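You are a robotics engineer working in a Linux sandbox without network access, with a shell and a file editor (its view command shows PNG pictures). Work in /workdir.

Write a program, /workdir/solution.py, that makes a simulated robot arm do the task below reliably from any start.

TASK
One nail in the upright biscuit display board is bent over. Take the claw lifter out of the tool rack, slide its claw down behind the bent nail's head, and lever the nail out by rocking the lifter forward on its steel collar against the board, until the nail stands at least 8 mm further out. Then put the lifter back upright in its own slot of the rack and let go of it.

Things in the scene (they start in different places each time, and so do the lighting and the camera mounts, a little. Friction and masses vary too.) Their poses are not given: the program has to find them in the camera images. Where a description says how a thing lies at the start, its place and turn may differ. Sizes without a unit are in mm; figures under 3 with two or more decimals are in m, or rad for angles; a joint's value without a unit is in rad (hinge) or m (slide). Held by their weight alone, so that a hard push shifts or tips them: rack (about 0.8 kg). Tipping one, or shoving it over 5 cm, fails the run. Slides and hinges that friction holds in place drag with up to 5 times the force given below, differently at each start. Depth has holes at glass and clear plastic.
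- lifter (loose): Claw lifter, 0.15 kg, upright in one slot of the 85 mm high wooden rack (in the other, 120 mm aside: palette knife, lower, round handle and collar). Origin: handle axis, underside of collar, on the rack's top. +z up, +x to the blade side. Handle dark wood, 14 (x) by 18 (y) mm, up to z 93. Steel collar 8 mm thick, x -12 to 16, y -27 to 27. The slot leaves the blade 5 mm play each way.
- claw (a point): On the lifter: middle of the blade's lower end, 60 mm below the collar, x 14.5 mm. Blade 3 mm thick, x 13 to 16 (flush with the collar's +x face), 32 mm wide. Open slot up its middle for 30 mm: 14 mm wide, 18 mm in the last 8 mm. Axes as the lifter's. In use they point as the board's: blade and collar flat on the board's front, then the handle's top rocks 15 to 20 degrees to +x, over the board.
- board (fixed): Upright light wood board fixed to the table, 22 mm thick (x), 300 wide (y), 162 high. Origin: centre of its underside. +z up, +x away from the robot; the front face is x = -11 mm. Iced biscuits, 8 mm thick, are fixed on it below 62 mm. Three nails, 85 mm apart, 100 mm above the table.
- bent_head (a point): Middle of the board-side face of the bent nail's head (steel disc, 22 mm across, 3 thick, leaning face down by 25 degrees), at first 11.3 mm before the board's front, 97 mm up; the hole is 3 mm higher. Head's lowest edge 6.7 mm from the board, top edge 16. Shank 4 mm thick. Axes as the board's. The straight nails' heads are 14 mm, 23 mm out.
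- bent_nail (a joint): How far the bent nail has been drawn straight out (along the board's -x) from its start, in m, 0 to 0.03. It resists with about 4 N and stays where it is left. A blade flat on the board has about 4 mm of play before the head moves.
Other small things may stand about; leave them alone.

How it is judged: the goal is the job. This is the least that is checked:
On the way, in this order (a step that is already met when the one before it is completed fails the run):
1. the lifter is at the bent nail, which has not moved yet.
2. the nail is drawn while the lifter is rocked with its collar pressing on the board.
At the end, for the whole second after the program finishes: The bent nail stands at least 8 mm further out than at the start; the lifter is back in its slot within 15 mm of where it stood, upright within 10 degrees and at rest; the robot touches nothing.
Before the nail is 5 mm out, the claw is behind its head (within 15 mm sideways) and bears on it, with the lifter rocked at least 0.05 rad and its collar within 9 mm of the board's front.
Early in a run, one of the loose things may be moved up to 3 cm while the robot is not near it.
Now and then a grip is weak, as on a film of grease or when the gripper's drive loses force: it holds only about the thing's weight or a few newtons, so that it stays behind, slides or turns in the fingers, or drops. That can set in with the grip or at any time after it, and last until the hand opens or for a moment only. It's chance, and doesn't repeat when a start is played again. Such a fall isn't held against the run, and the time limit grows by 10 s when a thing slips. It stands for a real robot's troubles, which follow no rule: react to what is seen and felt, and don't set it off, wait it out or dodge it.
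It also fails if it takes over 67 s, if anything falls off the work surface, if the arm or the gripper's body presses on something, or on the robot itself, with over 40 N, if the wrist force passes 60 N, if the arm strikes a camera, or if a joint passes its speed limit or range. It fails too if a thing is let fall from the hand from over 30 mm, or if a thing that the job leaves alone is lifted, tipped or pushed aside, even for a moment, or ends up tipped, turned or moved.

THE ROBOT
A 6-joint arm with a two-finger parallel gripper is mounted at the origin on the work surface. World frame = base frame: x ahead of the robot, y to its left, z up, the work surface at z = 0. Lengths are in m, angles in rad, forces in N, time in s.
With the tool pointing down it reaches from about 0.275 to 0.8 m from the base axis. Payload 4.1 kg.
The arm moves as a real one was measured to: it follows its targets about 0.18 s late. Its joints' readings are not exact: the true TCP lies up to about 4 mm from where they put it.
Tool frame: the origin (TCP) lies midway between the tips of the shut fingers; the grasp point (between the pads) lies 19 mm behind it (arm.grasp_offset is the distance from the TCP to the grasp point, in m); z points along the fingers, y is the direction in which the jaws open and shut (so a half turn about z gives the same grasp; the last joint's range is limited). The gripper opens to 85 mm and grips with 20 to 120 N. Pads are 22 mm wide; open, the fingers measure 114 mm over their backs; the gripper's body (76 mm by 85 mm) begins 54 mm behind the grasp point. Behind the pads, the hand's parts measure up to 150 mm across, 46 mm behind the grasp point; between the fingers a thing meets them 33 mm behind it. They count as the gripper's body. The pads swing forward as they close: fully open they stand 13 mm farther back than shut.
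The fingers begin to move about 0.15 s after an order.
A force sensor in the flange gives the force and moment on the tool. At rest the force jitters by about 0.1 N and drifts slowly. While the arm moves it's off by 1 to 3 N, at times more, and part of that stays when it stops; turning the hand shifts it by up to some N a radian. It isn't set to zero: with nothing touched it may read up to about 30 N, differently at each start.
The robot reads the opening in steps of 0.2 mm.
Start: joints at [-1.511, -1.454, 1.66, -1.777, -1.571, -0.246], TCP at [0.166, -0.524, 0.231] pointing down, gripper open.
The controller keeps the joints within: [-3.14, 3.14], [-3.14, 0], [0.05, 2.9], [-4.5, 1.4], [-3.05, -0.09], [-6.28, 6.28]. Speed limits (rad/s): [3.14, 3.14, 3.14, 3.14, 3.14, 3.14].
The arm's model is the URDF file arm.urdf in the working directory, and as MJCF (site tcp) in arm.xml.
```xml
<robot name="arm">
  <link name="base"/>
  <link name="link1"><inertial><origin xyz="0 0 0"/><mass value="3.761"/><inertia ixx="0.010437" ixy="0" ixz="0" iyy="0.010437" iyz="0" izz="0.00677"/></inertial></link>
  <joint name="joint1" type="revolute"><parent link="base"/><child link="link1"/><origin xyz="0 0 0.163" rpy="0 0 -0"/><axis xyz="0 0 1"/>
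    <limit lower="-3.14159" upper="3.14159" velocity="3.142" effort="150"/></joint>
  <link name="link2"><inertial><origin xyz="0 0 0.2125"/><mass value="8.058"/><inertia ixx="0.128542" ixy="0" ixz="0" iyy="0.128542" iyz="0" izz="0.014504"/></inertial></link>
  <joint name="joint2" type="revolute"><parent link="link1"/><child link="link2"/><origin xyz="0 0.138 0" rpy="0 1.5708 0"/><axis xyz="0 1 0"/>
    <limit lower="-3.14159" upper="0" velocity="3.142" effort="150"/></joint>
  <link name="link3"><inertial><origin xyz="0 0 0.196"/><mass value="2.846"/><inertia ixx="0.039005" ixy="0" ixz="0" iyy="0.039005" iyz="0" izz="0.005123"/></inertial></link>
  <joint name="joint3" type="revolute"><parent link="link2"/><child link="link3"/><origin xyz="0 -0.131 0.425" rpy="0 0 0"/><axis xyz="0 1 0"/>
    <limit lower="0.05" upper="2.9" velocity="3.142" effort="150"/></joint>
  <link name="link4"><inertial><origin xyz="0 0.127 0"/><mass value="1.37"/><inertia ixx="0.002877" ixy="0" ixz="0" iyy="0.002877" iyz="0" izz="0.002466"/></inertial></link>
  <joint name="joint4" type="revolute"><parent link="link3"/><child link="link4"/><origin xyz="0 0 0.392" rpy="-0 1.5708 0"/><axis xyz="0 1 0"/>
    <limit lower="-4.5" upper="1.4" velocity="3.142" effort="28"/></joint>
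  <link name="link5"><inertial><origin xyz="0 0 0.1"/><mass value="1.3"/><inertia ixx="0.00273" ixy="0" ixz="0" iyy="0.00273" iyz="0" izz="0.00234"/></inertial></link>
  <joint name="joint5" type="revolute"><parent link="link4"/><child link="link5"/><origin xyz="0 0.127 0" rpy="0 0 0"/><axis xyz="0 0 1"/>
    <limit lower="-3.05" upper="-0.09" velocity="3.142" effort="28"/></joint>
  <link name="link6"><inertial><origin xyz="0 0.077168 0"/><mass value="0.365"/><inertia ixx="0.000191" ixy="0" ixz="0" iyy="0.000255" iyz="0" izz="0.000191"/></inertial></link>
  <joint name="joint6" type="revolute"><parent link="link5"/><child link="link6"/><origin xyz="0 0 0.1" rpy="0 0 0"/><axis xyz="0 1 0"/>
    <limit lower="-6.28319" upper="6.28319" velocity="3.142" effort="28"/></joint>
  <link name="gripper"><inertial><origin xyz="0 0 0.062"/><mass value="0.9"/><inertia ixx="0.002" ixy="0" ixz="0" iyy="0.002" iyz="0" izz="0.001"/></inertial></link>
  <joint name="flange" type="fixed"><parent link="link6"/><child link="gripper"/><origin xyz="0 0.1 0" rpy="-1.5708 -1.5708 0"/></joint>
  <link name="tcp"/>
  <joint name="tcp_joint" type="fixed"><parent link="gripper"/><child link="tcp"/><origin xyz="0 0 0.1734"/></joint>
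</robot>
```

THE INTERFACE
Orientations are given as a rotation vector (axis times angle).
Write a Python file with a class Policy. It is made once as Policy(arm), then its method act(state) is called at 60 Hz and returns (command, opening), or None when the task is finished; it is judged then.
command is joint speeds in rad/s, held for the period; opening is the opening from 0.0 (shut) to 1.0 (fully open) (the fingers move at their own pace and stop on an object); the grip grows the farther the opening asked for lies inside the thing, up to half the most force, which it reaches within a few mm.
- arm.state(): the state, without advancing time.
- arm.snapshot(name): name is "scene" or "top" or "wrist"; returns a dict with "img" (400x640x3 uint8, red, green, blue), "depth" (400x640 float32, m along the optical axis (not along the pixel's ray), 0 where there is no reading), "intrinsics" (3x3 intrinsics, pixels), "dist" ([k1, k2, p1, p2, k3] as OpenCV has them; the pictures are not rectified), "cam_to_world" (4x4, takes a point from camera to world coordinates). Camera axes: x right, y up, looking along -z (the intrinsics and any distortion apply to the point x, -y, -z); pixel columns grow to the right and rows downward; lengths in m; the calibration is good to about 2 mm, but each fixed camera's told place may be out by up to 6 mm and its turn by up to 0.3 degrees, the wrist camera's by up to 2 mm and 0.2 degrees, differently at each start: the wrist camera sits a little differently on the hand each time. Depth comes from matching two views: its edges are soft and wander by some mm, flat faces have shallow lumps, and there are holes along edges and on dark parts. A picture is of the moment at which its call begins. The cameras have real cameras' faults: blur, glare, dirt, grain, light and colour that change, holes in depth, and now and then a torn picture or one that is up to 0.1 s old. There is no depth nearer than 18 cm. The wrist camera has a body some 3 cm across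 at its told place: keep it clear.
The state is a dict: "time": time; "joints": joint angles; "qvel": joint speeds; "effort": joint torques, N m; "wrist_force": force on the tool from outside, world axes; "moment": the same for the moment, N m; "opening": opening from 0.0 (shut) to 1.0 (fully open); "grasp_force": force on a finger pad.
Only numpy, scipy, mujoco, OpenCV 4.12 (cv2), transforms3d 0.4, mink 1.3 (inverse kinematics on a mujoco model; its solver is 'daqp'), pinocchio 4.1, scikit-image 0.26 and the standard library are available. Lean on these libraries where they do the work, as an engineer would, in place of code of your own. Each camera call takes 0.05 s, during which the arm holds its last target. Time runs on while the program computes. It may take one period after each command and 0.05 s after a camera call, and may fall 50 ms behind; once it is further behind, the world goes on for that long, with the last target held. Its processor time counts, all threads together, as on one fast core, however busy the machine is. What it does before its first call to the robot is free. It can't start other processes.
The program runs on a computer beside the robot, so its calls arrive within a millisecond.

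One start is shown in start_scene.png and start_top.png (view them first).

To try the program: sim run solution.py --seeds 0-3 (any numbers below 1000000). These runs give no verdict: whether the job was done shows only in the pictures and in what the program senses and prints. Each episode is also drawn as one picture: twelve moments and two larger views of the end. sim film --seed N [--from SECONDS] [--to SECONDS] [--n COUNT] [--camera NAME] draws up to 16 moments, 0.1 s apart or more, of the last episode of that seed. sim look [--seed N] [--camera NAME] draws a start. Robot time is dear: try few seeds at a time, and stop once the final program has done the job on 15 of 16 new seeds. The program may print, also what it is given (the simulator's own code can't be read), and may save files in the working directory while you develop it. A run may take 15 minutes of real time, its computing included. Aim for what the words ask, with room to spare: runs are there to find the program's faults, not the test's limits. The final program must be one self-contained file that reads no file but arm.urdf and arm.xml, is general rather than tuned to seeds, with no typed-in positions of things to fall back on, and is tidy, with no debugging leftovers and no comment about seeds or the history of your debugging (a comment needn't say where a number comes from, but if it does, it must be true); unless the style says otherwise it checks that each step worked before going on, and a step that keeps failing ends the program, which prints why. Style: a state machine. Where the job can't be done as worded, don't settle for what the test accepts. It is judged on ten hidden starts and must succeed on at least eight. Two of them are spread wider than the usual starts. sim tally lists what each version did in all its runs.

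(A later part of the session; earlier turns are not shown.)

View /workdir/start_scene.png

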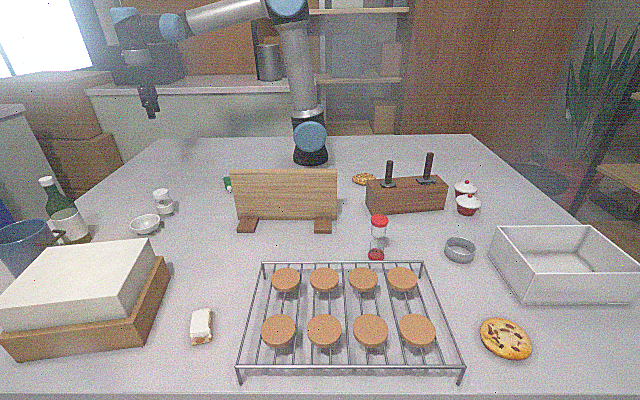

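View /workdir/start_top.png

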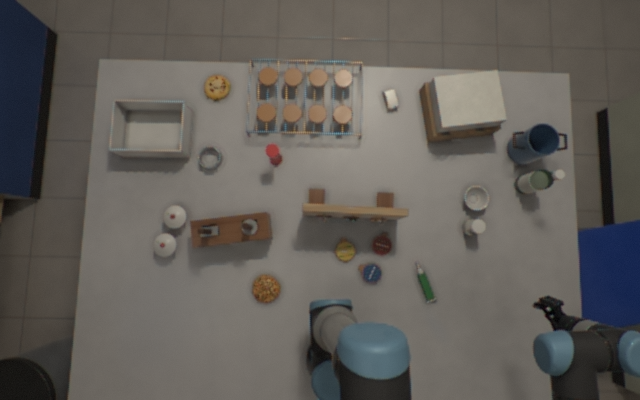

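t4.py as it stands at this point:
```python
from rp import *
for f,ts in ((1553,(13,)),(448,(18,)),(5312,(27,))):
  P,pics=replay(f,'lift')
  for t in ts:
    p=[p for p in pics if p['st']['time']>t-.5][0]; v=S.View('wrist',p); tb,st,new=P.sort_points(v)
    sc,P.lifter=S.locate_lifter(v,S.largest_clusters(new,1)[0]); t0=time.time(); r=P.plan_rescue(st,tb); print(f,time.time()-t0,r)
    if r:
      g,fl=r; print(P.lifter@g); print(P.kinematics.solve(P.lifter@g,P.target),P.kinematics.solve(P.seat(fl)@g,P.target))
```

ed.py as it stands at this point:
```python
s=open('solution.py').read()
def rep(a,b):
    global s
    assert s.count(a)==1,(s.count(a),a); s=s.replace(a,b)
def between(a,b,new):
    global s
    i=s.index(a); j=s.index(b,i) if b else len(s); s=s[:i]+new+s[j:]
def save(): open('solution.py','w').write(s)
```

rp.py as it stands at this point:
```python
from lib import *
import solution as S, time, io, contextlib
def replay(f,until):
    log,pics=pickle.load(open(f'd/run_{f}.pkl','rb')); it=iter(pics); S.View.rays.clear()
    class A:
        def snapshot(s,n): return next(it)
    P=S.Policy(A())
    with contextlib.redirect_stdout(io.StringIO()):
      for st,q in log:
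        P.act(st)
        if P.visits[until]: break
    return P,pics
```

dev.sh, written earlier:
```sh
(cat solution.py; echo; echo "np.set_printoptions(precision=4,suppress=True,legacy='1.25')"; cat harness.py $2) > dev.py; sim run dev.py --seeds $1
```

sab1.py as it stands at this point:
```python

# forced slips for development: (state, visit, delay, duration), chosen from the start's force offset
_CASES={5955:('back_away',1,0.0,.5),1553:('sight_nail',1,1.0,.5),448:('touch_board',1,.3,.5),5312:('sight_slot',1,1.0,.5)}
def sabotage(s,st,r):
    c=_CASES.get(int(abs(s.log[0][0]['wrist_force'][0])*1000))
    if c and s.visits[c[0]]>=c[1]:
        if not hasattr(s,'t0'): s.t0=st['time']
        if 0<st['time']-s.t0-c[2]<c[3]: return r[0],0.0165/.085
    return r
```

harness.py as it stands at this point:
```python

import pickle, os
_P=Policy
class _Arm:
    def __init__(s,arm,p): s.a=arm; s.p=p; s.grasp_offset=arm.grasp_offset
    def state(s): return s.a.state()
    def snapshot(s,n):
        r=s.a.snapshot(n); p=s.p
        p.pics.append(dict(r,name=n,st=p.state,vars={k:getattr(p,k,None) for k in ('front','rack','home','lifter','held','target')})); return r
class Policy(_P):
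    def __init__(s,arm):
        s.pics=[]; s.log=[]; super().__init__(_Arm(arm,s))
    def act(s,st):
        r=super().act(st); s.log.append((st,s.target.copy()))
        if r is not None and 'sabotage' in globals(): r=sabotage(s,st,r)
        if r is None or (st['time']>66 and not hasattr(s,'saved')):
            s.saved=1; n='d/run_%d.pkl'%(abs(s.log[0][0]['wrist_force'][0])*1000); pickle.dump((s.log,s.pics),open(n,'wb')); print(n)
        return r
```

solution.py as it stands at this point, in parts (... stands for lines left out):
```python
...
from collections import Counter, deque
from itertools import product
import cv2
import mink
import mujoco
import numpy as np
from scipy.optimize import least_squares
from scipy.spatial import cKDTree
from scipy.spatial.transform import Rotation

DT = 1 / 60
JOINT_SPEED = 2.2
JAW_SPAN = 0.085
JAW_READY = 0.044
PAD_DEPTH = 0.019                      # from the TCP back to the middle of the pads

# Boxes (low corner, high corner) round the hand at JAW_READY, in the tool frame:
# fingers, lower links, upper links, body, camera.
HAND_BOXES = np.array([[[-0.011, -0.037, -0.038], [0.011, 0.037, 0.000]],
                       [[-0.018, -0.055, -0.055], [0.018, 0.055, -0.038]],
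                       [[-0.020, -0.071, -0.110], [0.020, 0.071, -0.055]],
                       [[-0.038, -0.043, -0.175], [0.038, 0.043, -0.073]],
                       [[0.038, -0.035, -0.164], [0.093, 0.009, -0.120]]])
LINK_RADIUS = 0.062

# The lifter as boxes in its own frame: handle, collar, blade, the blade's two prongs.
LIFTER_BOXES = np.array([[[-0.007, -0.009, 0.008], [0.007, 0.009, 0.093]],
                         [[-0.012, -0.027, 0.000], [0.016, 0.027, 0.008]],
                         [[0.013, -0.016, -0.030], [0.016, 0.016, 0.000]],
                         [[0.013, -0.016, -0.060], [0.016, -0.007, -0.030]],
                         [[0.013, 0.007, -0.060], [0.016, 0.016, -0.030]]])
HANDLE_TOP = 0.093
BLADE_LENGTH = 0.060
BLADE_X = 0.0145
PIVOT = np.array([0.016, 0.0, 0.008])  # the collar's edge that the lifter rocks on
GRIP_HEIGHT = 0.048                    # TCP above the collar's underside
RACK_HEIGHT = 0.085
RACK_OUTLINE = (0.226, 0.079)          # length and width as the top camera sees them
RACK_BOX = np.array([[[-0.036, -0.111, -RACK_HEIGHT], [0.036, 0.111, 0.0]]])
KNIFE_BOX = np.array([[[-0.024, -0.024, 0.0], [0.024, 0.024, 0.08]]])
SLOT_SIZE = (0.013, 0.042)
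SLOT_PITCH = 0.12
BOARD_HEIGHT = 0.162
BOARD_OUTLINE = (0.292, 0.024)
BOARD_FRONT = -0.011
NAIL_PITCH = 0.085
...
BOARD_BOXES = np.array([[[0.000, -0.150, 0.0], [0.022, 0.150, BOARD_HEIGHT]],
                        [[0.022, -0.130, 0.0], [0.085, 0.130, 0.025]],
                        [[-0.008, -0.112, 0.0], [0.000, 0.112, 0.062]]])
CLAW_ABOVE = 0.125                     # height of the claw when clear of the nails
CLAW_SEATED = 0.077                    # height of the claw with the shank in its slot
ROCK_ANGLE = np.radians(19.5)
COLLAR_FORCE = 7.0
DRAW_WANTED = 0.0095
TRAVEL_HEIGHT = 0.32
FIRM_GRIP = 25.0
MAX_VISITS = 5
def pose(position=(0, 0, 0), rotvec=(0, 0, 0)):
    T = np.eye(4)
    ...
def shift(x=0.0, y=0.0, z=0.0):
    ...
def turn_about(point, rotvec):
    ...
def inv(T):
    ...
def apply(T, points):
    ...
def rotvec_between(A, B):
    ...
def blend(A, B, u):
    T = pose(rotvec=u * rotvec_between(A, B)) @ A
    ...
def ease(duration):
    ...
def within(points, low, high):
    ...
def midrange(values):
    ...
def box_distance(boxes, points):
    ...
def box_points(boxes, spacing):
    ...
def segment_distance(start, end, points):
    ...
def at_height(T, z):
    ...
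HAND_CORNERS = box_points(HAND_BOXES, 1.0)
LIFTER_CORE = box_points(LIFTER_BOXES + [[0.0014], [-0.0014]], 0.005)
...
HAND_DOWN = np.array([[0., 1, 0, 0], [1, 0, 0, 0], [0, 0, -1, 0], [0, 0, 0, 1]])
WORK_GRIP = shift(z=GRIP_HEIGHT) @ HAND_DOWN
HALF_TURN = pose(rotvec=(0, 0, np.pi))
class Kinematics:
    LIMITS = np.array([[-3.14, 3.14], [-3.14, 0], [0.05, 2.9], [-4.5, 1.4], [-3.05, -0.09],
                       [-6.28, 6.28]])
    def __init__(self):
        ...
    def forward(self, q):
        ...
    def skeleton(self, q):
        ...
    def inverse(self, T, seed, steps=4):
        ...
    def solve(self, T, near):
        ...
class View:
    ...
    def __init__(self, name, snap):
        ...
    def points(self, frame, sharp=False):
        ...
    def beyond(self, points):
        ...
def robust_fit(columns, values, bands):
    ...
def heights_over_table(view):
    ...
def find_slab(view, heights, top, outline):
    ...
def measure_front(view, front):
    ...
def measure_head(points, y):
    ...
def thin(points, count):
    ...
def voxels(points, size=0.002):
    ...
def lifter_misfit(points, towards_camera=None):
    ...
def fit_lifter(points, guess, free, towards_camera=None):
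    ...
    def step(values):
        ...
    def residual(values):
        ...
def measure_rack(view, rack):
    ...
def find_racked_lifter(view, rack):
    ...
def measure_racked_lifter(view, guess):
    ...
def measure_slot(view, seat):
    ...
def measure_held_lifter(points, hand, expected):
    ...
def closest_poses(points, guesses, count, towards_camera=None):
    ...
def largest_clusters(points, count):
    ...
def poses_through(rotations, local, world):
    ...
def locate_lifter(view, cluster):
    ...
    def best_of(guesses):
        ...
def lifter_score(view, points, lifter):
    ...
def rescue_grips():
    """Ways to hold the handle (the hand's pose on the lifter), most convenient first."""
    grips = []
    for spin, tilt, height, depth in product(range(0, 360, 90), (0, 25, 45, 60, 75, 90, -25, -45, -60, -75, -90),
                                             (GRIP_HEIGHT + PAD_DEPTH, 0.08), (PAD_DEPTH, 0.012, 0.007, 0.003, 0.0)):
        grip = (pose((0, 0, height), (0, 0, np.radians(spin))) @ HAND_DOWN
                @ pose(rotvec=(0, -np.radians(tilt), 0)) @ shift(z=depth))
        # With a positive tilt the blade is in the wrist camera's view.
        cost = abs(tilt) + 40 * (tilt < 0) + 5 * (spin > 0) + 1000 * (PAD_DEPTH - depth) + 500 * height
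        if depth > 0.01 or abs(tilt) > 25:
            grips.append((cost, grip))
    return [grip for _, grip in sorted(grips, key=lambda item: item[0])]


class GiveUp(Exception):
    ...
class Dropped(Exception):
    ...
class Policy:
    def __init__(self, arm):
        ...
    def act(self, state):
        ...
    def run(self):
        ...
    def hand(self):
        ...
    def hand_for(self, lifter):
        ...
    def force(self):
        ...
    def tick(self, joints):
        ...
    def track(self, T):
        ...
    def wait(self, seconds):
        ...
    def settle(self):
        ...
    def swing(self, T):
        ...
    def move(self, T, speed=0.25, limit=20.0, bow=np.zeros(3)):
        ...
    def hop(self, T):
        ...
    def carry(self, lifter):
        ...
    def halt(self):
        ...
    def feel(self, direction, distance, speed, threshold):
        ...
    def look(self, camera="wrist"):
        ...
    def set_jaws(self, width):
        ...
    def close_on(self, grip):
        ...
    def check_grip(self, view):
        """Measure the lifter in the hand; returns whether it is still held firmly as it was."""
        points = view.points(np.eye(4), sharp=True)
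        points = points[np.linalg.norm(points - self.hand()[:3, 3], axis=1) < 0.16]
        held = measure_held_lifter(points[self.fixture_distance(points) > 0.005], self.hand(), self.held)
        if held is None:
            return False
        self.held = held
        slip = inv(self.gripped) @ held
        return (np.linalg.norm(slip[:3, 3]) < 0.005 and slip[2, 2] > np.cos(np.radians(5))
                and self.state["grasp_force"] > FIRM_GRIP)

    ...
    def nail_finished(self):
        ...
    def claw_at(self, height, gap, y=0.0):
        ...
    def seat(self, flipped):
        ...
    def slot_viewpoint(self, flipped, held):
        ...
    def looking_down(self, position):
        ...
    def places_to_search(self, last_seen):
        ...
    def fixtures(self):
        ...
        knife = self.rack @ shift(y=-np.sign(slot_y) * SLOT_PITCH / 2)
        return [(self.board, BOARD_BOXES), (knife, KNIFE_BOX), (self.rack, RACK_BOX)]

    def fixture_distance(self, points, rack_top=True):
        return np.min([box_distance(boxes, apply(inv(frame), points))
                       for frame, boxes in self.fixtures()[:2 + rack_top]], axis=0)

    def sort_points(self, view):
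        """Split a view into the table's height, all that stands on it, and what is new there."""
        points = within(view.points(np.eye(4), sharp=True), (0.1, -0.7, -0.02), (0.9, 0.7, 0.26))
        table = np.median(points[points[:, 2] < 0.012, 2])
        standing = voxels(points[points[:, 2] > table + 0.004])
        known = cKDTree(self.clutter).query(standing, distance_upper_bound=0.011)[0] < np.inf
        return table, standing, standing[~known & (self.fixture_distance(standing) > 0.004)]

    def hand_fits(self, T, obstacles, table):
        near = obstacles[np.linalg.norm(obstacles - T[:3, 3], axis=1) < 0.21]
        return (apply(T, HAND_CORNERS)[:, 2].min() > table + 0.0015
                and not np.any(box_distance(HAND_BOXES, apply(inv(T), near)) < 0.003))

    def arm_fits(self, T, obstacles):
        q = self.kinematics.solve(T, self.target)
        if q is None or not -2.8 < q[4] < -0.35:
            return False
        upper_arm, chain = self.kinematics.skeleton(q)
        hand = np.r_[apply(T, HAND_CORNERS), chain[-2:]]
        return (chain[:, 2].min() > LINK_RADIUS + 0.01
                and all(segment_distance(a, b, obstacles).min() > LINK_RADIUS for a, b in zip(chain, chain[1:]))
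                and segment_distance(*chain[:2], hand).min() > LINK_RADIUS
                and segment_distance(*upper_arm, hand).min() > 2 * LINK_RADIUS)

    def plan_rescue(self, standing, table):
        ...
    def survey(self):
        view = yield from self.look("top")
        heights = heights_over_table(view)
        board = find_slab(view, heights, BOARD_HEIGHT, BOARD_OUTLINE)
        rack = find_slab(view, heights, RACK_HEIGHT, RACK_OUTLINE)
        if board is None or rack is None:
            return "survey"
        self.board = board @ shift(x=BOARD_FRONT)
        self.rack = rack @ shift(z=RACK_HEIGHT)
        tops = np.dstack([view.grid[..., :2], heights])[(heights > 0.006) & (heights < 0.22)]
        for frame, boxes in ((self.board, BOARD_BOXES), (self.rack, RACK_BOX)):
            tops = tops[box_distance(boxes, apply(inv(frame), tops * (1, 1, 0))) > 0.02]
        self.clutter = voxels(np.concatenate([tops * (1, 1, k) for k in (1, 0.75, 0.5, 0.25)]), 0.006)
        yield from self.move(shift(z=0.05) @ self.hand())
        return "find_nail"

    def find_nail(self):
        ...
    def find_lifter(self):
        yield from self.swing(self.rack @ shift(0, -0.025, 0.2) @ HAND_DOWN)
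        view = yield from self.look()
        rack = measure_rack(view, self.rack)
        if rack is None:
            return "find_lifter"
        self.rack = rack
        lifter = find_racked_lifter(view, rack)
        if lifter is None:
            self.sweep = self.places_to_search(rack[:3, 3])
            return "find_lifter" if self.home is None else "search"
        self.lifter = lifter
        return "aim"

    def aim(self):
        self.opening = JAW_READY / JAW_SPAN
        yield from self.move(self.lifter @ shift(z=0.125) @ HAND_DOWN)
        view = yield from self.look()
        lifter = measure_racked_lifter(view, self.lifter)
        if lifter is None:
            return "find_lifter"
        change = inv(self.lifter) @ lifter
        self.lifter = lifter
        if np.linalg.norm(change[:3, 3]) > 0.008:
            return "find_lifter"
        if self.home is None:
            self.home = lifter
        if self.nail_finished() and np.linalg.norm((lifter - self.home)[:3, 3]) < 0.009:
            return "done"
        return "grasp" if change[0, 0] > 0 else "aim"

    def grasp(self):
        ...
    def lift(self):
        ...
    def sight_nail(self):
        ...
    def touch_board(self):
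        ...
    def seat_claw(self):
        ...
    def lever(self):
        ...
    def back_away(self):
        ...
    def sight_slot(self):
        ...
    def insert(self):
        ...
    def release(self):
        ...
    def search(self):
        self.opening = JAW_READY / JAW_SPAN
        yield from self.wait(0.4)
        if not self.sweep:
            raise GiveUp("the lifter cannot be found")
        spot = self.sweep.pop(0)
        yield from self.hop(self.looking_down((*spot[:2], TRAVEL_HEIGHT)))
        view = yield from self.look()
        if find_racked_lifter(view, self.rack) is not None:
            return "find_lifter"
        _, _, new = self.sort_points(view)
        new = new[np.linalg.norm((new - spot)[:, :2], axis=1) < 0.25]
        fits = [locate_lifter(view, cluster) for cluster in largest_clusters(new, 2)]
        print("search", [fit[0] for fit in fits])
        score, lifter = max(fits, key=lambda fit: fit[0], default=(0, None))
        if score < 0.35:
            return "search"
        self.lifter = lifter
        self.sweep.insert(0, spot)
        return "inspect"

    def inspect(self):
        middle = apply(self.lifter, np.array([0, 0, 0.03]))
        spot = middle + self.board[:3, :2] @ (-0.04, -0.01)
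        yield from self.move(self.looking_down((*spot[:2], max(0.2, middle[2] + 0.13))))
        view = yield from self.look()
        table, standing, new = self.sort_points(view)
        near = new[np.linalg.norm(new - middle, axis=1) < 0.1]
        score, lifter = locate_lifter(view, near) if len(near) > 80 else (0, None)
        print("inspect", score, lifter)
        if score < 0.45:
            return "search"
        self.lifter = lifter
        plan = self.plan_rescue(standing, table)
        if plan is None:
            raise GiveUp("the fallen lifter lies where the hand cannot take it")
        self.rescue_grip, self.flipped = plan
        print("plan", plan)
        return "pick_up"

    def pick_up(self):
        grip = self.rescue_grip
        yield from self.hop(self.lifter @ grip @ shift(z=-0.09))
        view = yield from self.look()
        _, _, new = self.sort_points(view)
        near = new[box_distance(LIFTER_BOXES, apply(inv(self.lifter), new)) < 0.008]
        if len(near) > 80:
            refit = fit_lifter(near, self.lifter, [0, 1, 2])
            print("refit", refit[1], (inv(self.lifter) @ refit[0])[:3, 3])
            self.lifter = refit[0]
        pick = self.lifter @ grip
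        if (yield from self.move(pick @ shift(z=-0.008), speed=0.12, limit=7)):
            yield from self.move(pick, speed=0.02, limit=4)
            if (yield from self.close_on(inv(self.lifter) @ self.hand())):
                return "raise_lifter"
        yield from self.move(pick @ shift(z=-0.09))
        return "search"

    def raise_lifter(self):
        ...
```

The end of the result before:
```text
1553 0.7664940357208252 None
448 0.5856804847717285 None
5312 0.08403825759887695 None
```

```bash
cd /workdir; cat >> t4.py <<'E'
    fixed=np.concatenate([S.apply(fr,S.box_points(b,.008)) for fr,b in P.fixtures()]); oth=st[S.box_distance(S.LIFTER_BOXES,S.apply(S.inv(P.lifter),st))>.008]; ap=np.r_[fixed,oth]; ar=np.r_[fixed,P.clutter]
    n=0
    for g in P.grips:
      T=P.lifter@g
      if T[2,2]<-.6 and n<14:
        n+=1; print(g[:3,2],g[:3,3],'tab',round(S.apply(T,S.HAND_CORNERS)[:,2].min()-tb,4),'obs',round(S.box_distance(S.HAND_BOXES,S.apply(S.inv(T),ap)).min(),4),P.arm_fits(T,ar),[(P.hand_fits(P.seat(k)@g,ar,tb),P.arm_fits(P.seat(k)@g,ar)) for k in (0,1)])
    K=P.kinematics; q=K.solve(P.home@S.WORK_GRIP,P.target); print(K.skeleton(q),P.arm_fits(P.home@S.WORK_GRIP,ar))
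E
python3 t4.py
```

```text
1553 0.8757169246673584 None
[ 0.7071 -0.     -0.7071] [ 0.0134 -0.      0.0536] tab -0.005 obs -0.0104 True [(True, False), (True, np.True_)]
[ 0.7071 -0.     -0.7071] [ 0.0134 -0.      0.0666] tab -0.005 obs -0.0085 True [(True, np.True_), (True, np.True_)]
[ 0.7071 -0.     -0.7071] [ 0.0085 -0.      0.0585] tab -0.0 obs -0.0073 True [(True, False), (True, np.True_)]
[ 0.7071 -0.     -0.7071] [ 0.0049 -0.      0.0621] tab 0.0035 obs -0.0047 True [(True, False), (True, np.True_)]
[ 0.7071 -0.     -0.7071] [ 0.0085 -0.      0.0715] tab -0.0 obs -0.0015 True [(True, np.True_), (True, np.True_)]
[ 0.866 -0.    -0.5  ] [ 0.0165 -0.      0.0575] tab -0.0057 obs -0.0108 True [(True, False), (True, np.True_)]
[ 0.7071 -0.     -0.7071] [ 0.0021 -0.      0.0649] tab 0.0063 obs -0.0009 True [(True, False), (True, np.True_)]
[ 0.7071 -0.     -0.7071] [ 0.0049 -0.      0.0751] tab 0.0035 obs -0.0002 True [(True, np.True_), (True, np.True_)]
[ 0.7071 -0.     -0.7071] [0.    0.    0.067] tab 0.0084 obs 0.0013 True [(True, np.True_), (True, np.True_)]
[ 0.866 -0.    -0.5  ] [ 0.0165 -0.      0.0705] tab -0.0057 obs -0.0086 True [(True, False), (True, np.True_)]
[ 0.866 -0.    -0.5  ] [ 0.0104 -0.      0.061 ] tab 0.0003 obs -0.0074 True [(True, False), (True, np.True_)]
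[ 0.7071 -0.     -0.7071] [ 0.0021 -0.      0.0779] tab 0.0063 obs -0.0002 True [(True, np.True_), (True, np.True_)]
[ 0.7071 -0.     -0.7071] [0.   0.   0.08] tab 0.0084 obs -0.0002 True [(True, np.True_), (True, np.True_)]
[ 0.866 -0.    -0.5  ] [ 0.0061 -0.      0.0635] tab 0.0047 obs -0.0033 True [(True, False), (True, np.True_)]
(array([[0.0058, 0.1379, 0.163 ],
       [0.0497, 0.136 , 0.5857]]), array([[ 0.0442,  0.0052,  0.5857],
       [ 0.3936, -0.0094,  0.4085],
       [ 0.3989,  0.1175,  0.4085],
       [ 0.4988,  0.1133,  0.4085],
       [ 0.4988,  0.1133,  0.3085]])) True
448 0.6793785095214844 None
[-0.7071  0.     -0.7071] [-0.0134  0.      0.0536] tab -0.012 obs -0.0038 False [(True, np.True_), (True, np.True_)]
[-0.7071  0.     -0.7071] [-0.0134  0.      0.0666] tab -0.0129 obs -0.0035 False [(True, np.True_), (True, np.True_)]
[-0.7071  0.     -0.7071] [-0.0085  0.      0.0585] tab -0.0074 obs -0.0003 False [(True, np.True_), (True, np.True_)]
[-0.7071  0.     -0.7071] [-0.0049  0.      0.0621] tab -0.0041 obs 0.0029 False [(True, np.True_), (True, np.True_)]
[-0.7071  0.     -0.7071] [-0.0085  0.      0.0715] tab -0.0083 obs -0.0005 False [(True, np.True_), (True, np.True_)]
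[-0.866  0.    -0.5  ] [-0.0165  0.      0.0575] tab -0.0131 obs 0.0018 False [(True, np.True_), (True, np.True_)]
[-0.7071  0.     -0.7071] [-0.0021  0.      0.0649] tab -0.0015 obs 0.0053 False [(True, np.True_), (True, np.True_)]
[-0.7071  0.     -0.7071] [-0.0049  0.      0.0751] tab -0.005 obs 0.0016 False [(True, np.True_), (True, np.True_)]
[-0.7071  0.     -0.7071] [0.    0.    0.067] tab 0.0005 obs 0.0073 False [(True, np.True_), (True, np.True_)]
[-0.866  0.    -0.5  ] [-0.0165  0.      0.0705] tab -0.014 obs 0.0009 False [(True, np.True_), (True, np.True_)]
[-0.866  0.    -0.5  ] [-0.0104  0.      0.061 ] tab -0.0073 obs 0.0073 False [(True, np.True_), (True, np.True_)]
[-0.7071  0.     -0.7071] [-0.0021  0.      0.0779] tab -0.0023 obs 0.004 False [(True, np.True_), (True, np.True_)]
[-0.7071  0.     -0.7071] [0.   0.   0.08] tab -0.0003 obs 0.0061 False [(True, np.True_), (True, np.True_)]
[-0.866  0.    -0.5  ] [-0.0061  0.      0.0635] tab -0.0032 obs 0.0117 False [(True, np.True_), (True, np.True_)]
(array([[-0.0241,  0.1359,  0.163 ],
       [-0.0193,  0.1367,  0.588 ]]), array([[0.0035, 0.0077, 0.588 ],
       [0.3455, 0.0683, 0.4062],
       [0.3233, 0.1934, 0.4062],
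       [0.4218, 0.2108, 0.4062],
       [0.4218, 0.2108, 0.3062]])) True
5312 0.08472657203674316 None
[-0.7071  0.     -0.7071] [-0.0134  0.      0.0536] tab -0.0137 obs -0.0036 True [(True, np.True_), (True, np.True_)]
[-0.7071  0.     -0.7071] [-0.0134  0.      0.0666] tab -0.0146 obs -0.0082 True [(True, np.True_), (True, np.True_)]
[-0.7071  0.     -0.7071] [-0.0085  0.      0.0585] tab -0.0091 obs -0.002 True [(True, np.True_), (True, np.True_)]
[-0.7071  0.     -0.7071] [-0.0049  0.      0.0621] tab -0.0058 obs -0.0005 True [(True, np.True_), (True, np.True_)]
[-0.7071  0.     -0.7071] [-0.0085  0.      0.0715] tab -0.01 obs -0.0062 True [(True, np.True_), (True, np.True_)]
[-0.866  0.    -0.5  ] [-0.0165  0.      0.0575] tab -0.0148 obs 0.0048 False [(True, np.True_), (True, np.True_)]
[-0.7071  0.     -0.7071] [-0.0021  0.      0.0649] tab -0.0032 obs 0.0003 True [(True, np.True_), (True, np.True_)]
[-0.7071  0.     -0.7071] [-0.0049  0.      0.0751] tab -0.0067 obs -0.0042 True [(True, np.True_), (True, np.True_)]
[-0.7071  0.     -0.7071] [0.    0.    0.067] tab -0.0012 obs 0.0003 True [(True, np.True_), (True, np.True_)]
[-0.866  0.    -0.5  ] [-0.0165  0.      0.0705] tab -0.0157 obs -0.0026 False [(True, np.True_), (True, np.True_)]
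[-0.866  0.    -0.5  ] [-0.0104  0.      0.061 ] tab -0.009 obs 0.0053 False [(True, np.True_), (True, np.True_)]
[-0.7071  0.     -0.7071] [-0.0021  0.      0.0779] tab -0.0041 obs -0.0042 True [(True, np.True_), (True, np.True_)]
[-0.7071  0.     -0.7071] [0.   0.   0.08] tab -0.0021 obs -0.0042 True [(True, np.True_), (True, np.True_)]
[-0.866  0.    -0.5  ] [-0.0061  0.      0.0635] tab -0.0049 obs 0.0083 False [(True, np.True_), (True, np.True_)]
(array([[-0.0404,  0.1319,  0.163 ],
       [ 0.0303,  0.1536,  0.5815]]), array([[0.0686, 0.0284, 0.5815],
       [0.4047, 0.1313, 0.4079],
       [0.3675, 0.2528, 0.4079],
       [0.4631, 0.2821, 0.4079],
       [0.4631, 0.2821, 0.3079]])) True
```

```bash
cd /workdir; python3 - <<'E'
from ed import *
rep("JAW_READY = 0.044","JAW_READY = 0.036")
rep("[[[-0.011, -0.037, -0.038], [0.011, 0.037, 0.000]]","[[[-0.011, -0.033, -0.038], [0.011, 0.033, 0.000]]")
rep("[[-0.018, -0.055, -0.055], [0.018, 0.055, -0.038]]","[[-0.018, -0.052, -0.055], [0.018, 0.052, -0.038]]")
rep("(PAD_DEPTH, 0.012, 0.007, 0.003, 0.0)","(PAD_DEPTH, 0.012, 0.008, 0.005, 0.002, 0, -0.002)")
rep("(GRIP_HEIGHT + PAD_DEPTH, 0.08),","(GRIP_HEIGHT + PAD_DEPTH, 0.08, 0.05),\n                                            ")
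rep("+ 500 * height\n        if depth > 0.01 or abs(tilt) > 25:","+ 500 * abs(height - GRIP_HEIGHT - PAD_DEPTH)\n        clear_of_palm = (HANDLE_TOP - height) * np.cos(np.radians(tilt)) + depth < 0.047\n        bite = depth + 0.011 * abs(np.sin(np.radians(tilt)))\n        if clear_of_palm and bite > 0.0055:")
rep("def sort_points(self, view):","def sort_points(self, view, spot):")
rep("Split a view into the table's height, all that stands on it, and what is new there.","Round `spot`: the table's height, all that stands on it, and what is new there.")
rep('''        points = within(view.points(np.eye(4), sharp=True), (0.1, -0.7, -0.02), (0.9, 0.7, 0.26))
        table = np.median(points[points[:, 2] < 0.012, 2])
''','''        points = view.points(np.eye(4), sharp=True)
        away = np.linalg.norm((points - spot)[:, :2], axis=1)
        low = np.abs(points[:, 2]) < 0.012
        table = np.median(points[low & (away <= max(0.06, np.percentile(away[low], 5))), 2])
        points = points[(away < 0.25) & (points[:, 2] < 0.26)]
''')
rep('''self.sort_points(view)
        new = new[np.linalg.norm((new - spot)[:, :2], axis=1) < 0.25]
''','''self.sort_points(view, spot)
''')
rep("standing, new = self.sort_points(view)","standing, new = self.sort_points(view, middle)")
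rep("_, _, new = self.sort_points(view)\n","_, _, new = self.sort_points(view, self.lifter[:3, 3])\n")
rep("apply(inv(T), near)) < 0.003","apply(inv(T), near)) < 0.002")
rep('''        self.clutter = voxels''','''        tops = tops[np.linalg.norm(tops[:, :2], axis=1) > 0.22]   # not the arm's own base
        self.clutter = voxels''')
rep('''        self.lifter = lifter
        plan =''','''        if abs(lifter[2, 1]) < 0.12 and abs(lifter[2, 0]) > 0.9:
            # Lying on a long edge of its collar, which is therefore level.
            lifter = lifter @ pose(rotvec=(0, 0, np.arctan(lifter[2, 1] / lifter[2, 0])))
        self.lifter = lifter
        plan =''')
rep('''                and segment_distance(*upper_arm, hand).min() > 2 * LINK_RADIUS)''','''                and segment_distance(*upper_arm, hand).min() > LINK_RADIUS + 0.015
                and segment_distance(*upper_arm, chain[-3:]).min() > 2 * LINK_RADIUS
                and np.linalg.norm(hand[:, :2], axis=1).min() > 0.15)''')
save()
E
cat > t4.py <<'E'
from rp import *
for f,ts in ((1553,(13,)),(448,(18,)),(5312,(27,))):
  P,pics=replay(f,'lift')
  for t in ts:
    p=[p for p in pics if p['st']['time']>t-.5][0]; v=S.View('wrist',p); c=fk(p['st']['joints'])[:3,3]; tb,st,new=P.sort_points(v,c)
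    sc,L=S.locate_lifter(v,S.largest_clusters(new,1)[0]); tb,st,new=P.sort_points(v,L[:3,3]); P.lifter=L=L@S.pose(rotvec=(0,0,np.arctan(L[2,1]/L[2,0]))); print(L,tb,len(P.grips))
    t0=time.time(); r=P.plan_rescue(st,tb); print(f,time.time()-t0,r)
    if r:
      g,fl=r; print(P.kinematics.solve(P.lifter@g,P.target),P.kinematics.solve(P.seat(fl)@g,P.target))
    fixed=np.concatenate([S.apply(fr,S.box_points(b,.008)) for fr,b in P.fixtures()]); ar=np.r_[fixed,P.clutter]
    for tilt in (45,60,75,90):
      g=S.pose((0,0,.067),(0,0,np.sign(L[2,0])*np.pi/2))@S.HAND_DOWN@S.pose(rotvec=(0,-np.radians(tilt),0))
      for nm,T in (('pick',L@g),('back',L@g@S.shift(z=-.09)),('hi',S.at_height(L@g@S.shift(z=-.09),.32)),('p0',P.seat(0)@g),('p1',P.seat(1)@g)): print(tilt,nm,T[:3,2].round(2),P.kinematics.solve(T,P.target),P.arm_fits(T,ar))
E
python3 t4.py
```

```text
[[-0.003   0.6205 -0.7842  0.3865]
 [-0.0024 -0.7842 -0.6205 -0.1709]
 [-1.      0.      0.0038  0.0189]
 [ 0.      0.      0.      1.    ]] 0.0019314760838687328 792
1553 0.0950310230255127 (array([[-0.7071,  0.    ,  0.7071, -0.0014],
       [ 0.    ,  1.    , -0.    ,  0.    ],
       [-0.7071,  0.    , -0.7071,  0.0684],
       [ 0.    ,  0.    ,  0.    ,  1.    ]]), False)
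[-1.4319 -1.4587  2.4399 -2.0867 -0.9178 -2.2614] [-0.0272 -1.5945  2.5056 -3.267  -1.5969 -3.1155]
45 pick [0.56 0.44 0.7 ] [-1.432  -0.237   1.7291 -0.3928 -0.9119 -0.8762] False
45 back [0.56 0.44 0.7 ] [-1.577  -0.1039  1.5887 -0.4764 -0.9838 -0.7211] False
45 hi [0.56 0.44 0.7 ] [-1.577  -0.9577  1.9577  0.0085 -0.9838 -0.7211] True
45 p0 [-0.71  0.05 -0.71] [-0.048  -0.9823  1.2361 -1.0392 -1.5594  0.0114] True
45 p1 [ 0.71 -0.05 -0.71] [-0.0305 -1.5209  2.4362 -3.2713 -1.5945 -3.1179] True
60 pick [0.39 0.31 0.86] None False
60 back [0.39 0.31 0.86] None False
60 hi [0.39 0.31 0.86] [-1.4046 -0.8088  1.9706  0.1352 -1.1142 -1.0036] True
60 p0 [-0.86  0.06 -0.5 ] [-0.0489 -0.795   1.0241 -0.7527 -1.5577  0.0076] True
60 p1 [ 0.86 -0.06 -0.5 ] [-0.0255 -1.3136  2.5464 -3.8505 -1.6042 -3.1223] True
75 pick [0.21 0.16 0.96] None False
75 back [0.21 0.16 0.96] None False
75 hi [0.21 0.16 0.96] [-1.1739 -0.6954  1.9438  0.2493 -1.3152 -1.2889] False
75 p0 [-0.96  0.06 -0.26] [-0.0495 -0.6109  0.8303 -0.4813 -1.5567  0.0038] True
75 p1 [ 0.96 -0.06 -0.26] None False
90 pick [0. 0. 1.] None False
90 back [0. 0. 1.] None False
90 hi [0. 0. 1.] [-0.9158 -0.6382  1.8692  0.3398 -1.567  -1.5564] False
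90 p0 [-1.    0.06 -0.  ] [-0.0497 -0.4405  0.6726 -0.2321 -1.5564  0.    ] True
90 p1 [ 1.   -0.06 -0.  ] None False
[[-0.0456  0.6955 -0.717   0.4323]
 [ 0.0442  0.7185  0.6941 -0.0782]
 [ 0.998  -0.     -0.0635  0.0113]
 [ 0.      0.      0.      1.    ]] -0.0011663561995922667 792
448 0.14750003814697266 (array([[ 0.5  , -0.   , -0.866,  0.   ],
       [-0.   , -1.   ,  0.   ,  0.   ],
       [-0.866,  0.   , -0.5  ,  0.067],
       [ 0.   ,  0.   ,  0.   ,  1.   ]]), False)
[-0.2281 -1.3078  2.7397 -3.521  -1.8601  0.4639] [ 0.0227 -0.9805  1.351  -0.9124 -1.3226  0.1469]
45 pick [ 0.47 -0.46  0.75] None False
45 back [ 0.47 -0.46  0.75] None False
45 hi [ 0.47 -0.46  0.75] [ 0.0062 -0.7521  2.3565  0.5276 -2.0517 -3.7758] False
45 p0 [ 0.68 -0.19 -0.71] [ 0.4472 -1.5779  2.4623 -3.1031 -2.0511 -2.5935] True
45 p1 [-0.68  0.19 -0.71] [ 0.0291 -1.0891  1.4147 -1.1329 -1.3644  0.211 ] True
60 pick [ 0.32 -0.31  0.9 ] None False
60 back [ 0.32 -0.31  0.9 ] None False
60 hi [ 0.32 -0.31  0.9 ] [-0.2072 -0.6742  2.2292  0.4128 -1.8096 -3.6553] False
60 p0 [ 0.84 -0.23 -0.5 ] [ 0.542  -1.3369  2.5322 -3.6415 -2.2465 -2.6605] True
60 p1 [-0.84  0.23 -0.5 ] [ 0.0106 -0.9201  1.2498 -0.8701 -1.3329  0.1405] True
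75 pick [ 0.14 -0.14  0.98] None False
75 back [ 0.14 -0.14  0.98] None False
75 hi [ 0.14 -0.14  0.98] [-0.3595 -0.6505  2.054   0.3495 -1.6493 -3.5441] False
75 p0 [ 0.93 -0.25 -0.26] [ 0.6095 -1.0023  2.497  -4.2406 -2.4054 -2.8414] True
75 p1 [-0.93  0.25 -0.26] [ 0.0001 -0.7537  1.1051 -0.6222 -1.315   0.0701] True
90 pick [-0.05  0.04  1.  ] None False
90 back [-0.05  0.04  1.  ] None False
90 hi [-0.05  0.04  1.  ] [-0.457  -0.6461  1.8484  0.308  -1.5513 -3.4532] False
90 p0 [ 0.97 -0.26 -0.  ] None False
90 p1 [-0.97  0.26 -0.  ] [-0.0033 -0.598   0.992  -0.394  -1.3092  0.    ] False
[[-0.048   0.7297 -0.6821  0.2995]
 [ 0.0512  0.6838  0.7279  0.1147]
 [ 0.9975 -0.     -0.0702  0.0121]
 [ 0.      0.      0.      1.    ]] -0.0006505812909284869 792
5312 0.1134645938873291 (array([[ 0.7071, -0.    , -0.7071,  0.0014],
       [-0.    , -1.    ,  0.    , -0.    ],
       [-0.7071,  0.    , -0.7071,  0.0514],
       [ 0.    ,  0.    ,  0.    ,  1.    ]]), False)
[ 0.7619 -1.3023  2.6534 -2.9117 -2.4264  1.5844] [ 0.2495 -0.9104  1.1605 -1.0396 -1.48    0.0912]
45 pick [ 0.45 -0.48  0.75] None False
45 back [ 0.45 -0.48  0.75] None False
45 hi [ 0.45 -0.48  0.75] [ 0.914  -0.8766  2.0554  0.2536 -2.2748  1.3588] False
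45 p0 [ 0.7   0.09 -0.71] [ 0.3963 -1.4844  2.3921 -3.2447 -1.7642 -2.9444] True
45 p1 [-0.7  -0.09 -0.71] [ 0.2448 -0.8495  1.0158 -0.9555 -1.4834  0.0877] True
60 pick [ 0.3  -0.32  0.9 ] None False
60 back [ 0.3  -0.32  0.9 ] None False
60 hi [ 0.3  -0.32  0.9 ] [ 0.6529 -0.7545  2.1322  0.2417 -2.0217  1.682 ] False
60 p0 [ 0.86  0.1  -0.5 ] [ 0.4343 -1.2828  2.4859 -3.7992 -1.841  -2.981 ] True
60 p1 [-0.86 -0.1  -0.5 ] [ 0.2379 -0.6422  0.7467 -0.6311 -1.4696  0.0587] True
75 pick [ 0.13 -0.14  0.98] None False
75 back [ 0.13 -0.14  0.98] None False
75 hi [ 0.13 -0.14  0.98] [ 0.3355 -0.6913  2.1658  0.1747 -1.7458 -4.2881] False
75 p0 [ 0.96  0.12 -0.26] [ 0.4634 -0.992   2.4818 -4.3542 -1.9011 -3.0496] True
75 p1 [-0.96 -0.12 -0.26] [ 0.2339 -0.4132  0.446  -0.2962 -1.4617  0.0294] True
90 pick [-0.05  0.05  1.  ] None False
90 back [-0.05  0.05  1.  ] None False
90 hi [-0.05  0.05  1.  ] [ 0.0395 -0.7102  2.1418  0.0932 -1.5177 -3.9977] False
90 p0 [ 0.99  0.12 -0.  ] None False
90 p1 [-0.99 -0.12 -0.  ] None False
```

```bash
cd /workdir; sed -i "s/5955:('back_away',1,0.0,.5)/5955:('back_away',1,0.0,1.2)/" sab1.py; sed -i "s/'front','rack'/'board','flipped','front','rack'/" harness.py; sh dev.sh 0-3 sab1.py | cut -c1-150 | grep -v -e '{-1' -e survey -e find_nail
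```

```text
seed 0: ran (64.23 s, 1.13 s of it while the program computed)
  peaks (forces smoothed over 0.04 s; joint_speed as a share of its limit): {'wrist_N': 10.31, 'joint_speed': 0.65}
  printed:
      2.9 s  find_lifter
      4.6 s  aim
      5.8 s  grasp
      7.5 s  lift
    held 0.9833333333333333 [-0.1312 -0.0571 -0.2933] [0.6167 0.     0.    ]
      9.3 s  sight_nail
    held 0.9833333333333333 [-0.1527  0.3548 -0.1461] [0.2149 0.     0.    ]
    (-0.0002543504165973282, 0.01784898440111668)
     11.9 s  touch_board
    touch 0.0006610619383077073
     14.3 s  seat_claw
     16.2 s  lever
     21.0 s  back_away
     22.4 s  sight_nail
    the lifter has slipped out of the fingers
     22.4 s  search
    search [0.8062550678955243]
     24.7 s  inspect
    inspect 0.964251966886465 [[ 0.0963 -0.5137 -0.8525  0.543 ]
     [-0.0491 -0.8579  0.5114 -0.0722]
     [-0.9941 -0.0074 -0.1079  0.0185]
     [ 0.      0.      0.      1.    ]]
    plan (array([[-0.7071,  0.    ,  0.7071, -0.0014],
           [ 0.    ,  1.    , -0.    ,  0.    ],
           [-0.7071,  0.    , -0.7071,  0.0684],
           [ 0.    ,  0.    ,  0.    ,  1.    ]]), False)
     26.6 s  pick_up
    refit 0.9633333333333334 [-0.     -0.0014  0.0028]
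     34.2 s  raise_lifter
     35.4 s  sight_slot
    held 0.98 [ 2.6958 -0.4181 -0.1441] [0.     0.4052 0.    ]
    slot 0.56727105
     41.0 s  insert
     43.8 s  release
     48.1 s  aim
     48.6 s  grasp
     50.2 s  lift
    held 0.9833333333333333 [ 0.0089 -0.045  -0.3414] [0.5415 0.     0.    ]
     52.1 s  sight_nail
    held 0.98 [-0.1522  0.3887 -0.1922] [0.4565 0.     0.    ]
    (-1.6207441179355922e-06, 0.030131700949736766)
     54.7 s  sight_slot
    held 0.97 [ 0.1002 -0.5931 -0.1395] [0.6494 0.     0.    ]
    slot 0.8521563
    seat [-0.002   0.0015 -0.0003]
     58.1 s  insert
     60.9 s  release
     62.2 s  aim
    the nail stands 12.4 mm further out and the lifter is in its slot
    d/run_5955.pkl
seed 1: ran (60.66 s, 1.12 s of it while the program computed)
  peaks (forces smoothed over 0.04 s; joint_speed as a share of its limit): {'wrist_N': 10.9, 'joint_speed': 0.6}
  printed:
      3.2 s  find_lifter
      4.9 s  aim
      6.0 s  grasp
      7.7 s  lift
    held 0.9633333333333334 [-1.7976  0.2544 -0.2684] [0.172 0.    0.   ]
      9.6 s  sight_nail
    (0.00032340347741809626, 0.017730387737025056)
     11.2 s  sight_slot
    the lifter has slipped out of the fingers
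     11.3 s  search
    search [0.6602469135802469]
     13.6 s  inspect
    inspect 0.8049071480444029 [[ 0.0074  0.571  -0.8209  0.3972]
     [ 0.0031 -0.821  -0.571  -0.179 ]
     [-1.      0.0017 -0.0078  0.0188]
     [ 0.      0.      0.      1.    ]]
    plan (array([[-0.7071,  0.    ,  0.7071,  0.    ],
           [ 0.    ,  1.    , -0.    ,  0.    ],
           [-0.7071,  0.    , -0.7071,  0.067 ],
           [ 0.    ,  0.    ,  0.    ,  1.    ]]), False)
     15.4 s  pick_up
    refit 0.8766666666666667 [ 0.0016 -0.0026 -0.0007]
     22.3 s  raise_lifter
     23.4 s  sight_slot
    held 0.9933333333333333 [-0.9623 -0.8362 -0.1707] [ 0.     -1.3724  0.    ]
    slot 0.50911725
     28.4 s  insert
     31.2 s  release
     35.7 s  aim
     36.1 s  grasp
     37.8 s  lift
    held 0.97 [-1.5335  0.2787 -0.2485] [0.138 0.    0.   ]
     39.6 s  sight_nail
    held 0.9866666666666667 [-0.2106  0.4521 -0.0883] [0.2189 0.     0.    ]
    (0.0002922327529830465, 0.017716917508677068)
     41.2 s  touch_board
    touch 0.0005280097489058727
     43.6 s  seat_claw
     45.5 s  lever
     50.3 s  back_away
     51.7 s  sight_nail
    held 0.9833333333333333 [-0.4925 -0.288  -0.1123] [0.3349 0.     0.    ]
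    (6.42515052048584e-05, 0.028822519880729217)
     52.2 s  sight_slot
    held 0.9766666666666667 [ 1.12    0.0284 -0.1155] [0.5152 0.     0.    ]
    slot 0.82677156
    seat [-0.002   0.002  -0.0001]
     54.5 s  insert
     57.3 s  release
     58.6 s  aim
    the nail stands 11.2 mm further out and the lifter is in its slot
    d/run_1553.pkl
seed 2: ran (62.87 s, 1.27 s of it while the program computed)
  peaks (forces smoothed over 0.04 s; joint_speed as a share of its limit): {'wrist_N': 13.02, 'joint_speed': 0.57}
  printed:
      3.0 s  find_lifter
      4.7 s  aim
      5.9 s  grasp
      7.5 s  lift
    held 0.98 [ 0.1053 -0.0142 -0.1467] [0.3601 0.     0.    ]
      9.4 s  sight_nail
    held 0.9866666666666667 [ 0.0916  0.6831 -0.0082] [0.2751 0.     0.    ]
    (-0.0006284663496712042, 0.01766151575619043)
     11.4 s  touch_board
    the lifter has slipped out of the fingers
     12.5 s  search
    search [0.7578860500429128]
     14.7 s  inspect
    inspect 0.8912245578912246 [[-0.0641  0.0327 -0.9974  0.4192]
     [ 0.003   0.9995  0.0326 -0.1145]
     [ 0.9979 -0.0009 -0.0641  0.0114]
     [ 0.      0.      0.      1.    ]]
    plan (array([[ 0.2588, -0.    , -0.9659, -0.0019],
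           [-0.    , -1.    ,  0.    ,  0.    ],
           [-0.9659,  0.    , -0.2588,  0.0795],
           [ 0.    ,  0.    ,  0.    ,  1.    ]]), False)
     16.7 s  pick_up
    refit 0.9566666666666667 [-0.0003  0.0032  0.0024]
     23.9 s  raise_lifter
     25.1 s  sight_slot
     30.1 s  insert
     32.5 s  release
     37.0 s  aim
     37.5 s  grasp
     39.1 s  lift
    held 0.9866666666666667 [ 0.1186 -0.1031 -0.0523] [0.1447 0.     0.    ]
     41.0 s  sight_nail
    held 0.98 [ 0.0642  0.2204 -0.0185] [0.3283 0.     0.    ]
    (-0.00015628296287668007, 0.0179327576372298)
     43.0 s  touch_board
    touch 0.00018242847869930255
     45.4 s  seat_claw
     47.2 s  lever
     52.0 s  back_away
     53.4 s  sight_nail
    held 0.98 [ 0.4129  0.1452 -0.1734] [0.5772 0.     0.    ]
    (0.00042064436700537267, 0.03099524244623425)
     53.9 s  sight_slot
    held 0.9866666666666667 [-0.5723 -0.3992 -0.0069] [0.3307 0.     0.    ]
    slot 0.8059305
    seat [-0.001   0.0013 -0.0003]
     56.7 s  insert
     59.5 s  release
     60.8 s  aim
    the nail stands 13.1 mm further out and the lifter is in its slot
    d/run_448.pkl
seed 3: ran (36.63 s, 1.5 s of it while the program computed)
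  peaks (forces smoothed over 0.04 s; joint_speed as a share of its limit): {'wrist_N': 9.8, 'joint_speed': 0.61}
  printed:
      3.2 s  find_lifter
      5.2 s  aim
      6.3 s  grasp
      7.9 s  lift
    held 0.9833333333333333 [ 0.2464  0.2443 -0.1768] [0.2892 0.     0.    ]
      9.8 s  sight_nail
    held 0.9833333333333333 [-0.1029  0.252  -0.1088] [0.2565 0.     0.    ]
    (0.0003233499573196772, 0.017688450913528952)
     12.3 s  touch_board
    touch 0.0006515490006653461
     14.7 s  seat_claw
     16.6 s  lever
     21.3 s  back_away
     22.8 s  sight_nail
    held 0.9833333333333333 [ 0.0608 -0.2193 -0.012 ] [0.2656 0.     0.    ]
    (8.214309494965471e-05, 0.02934870286026365)
     23.2 s  sight_slot
    the lifter has slipped out of the fingers
     25.0 s  search
    search [-0.4546913580246915]
     27.3 s  search
    search [-0.5530246913580247]
     29.7 s  search
    search []
     32.5 s  search
    search [-0.37370370370370376]
     34.4 s  search
    giving up: the lifter cannot be found
    d/run_5312.pkl
seed 0 drawn, picture: /workdir/pics/film_27_0.png
seed 1 drawn, picture: /workdir/pics/film_27_1.png
seed 2 drawn, picture: /workdir/pics/film_27_2.png
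seed 3 drawn, picture: /workdir/pics/film_27_3.png
4 run
```

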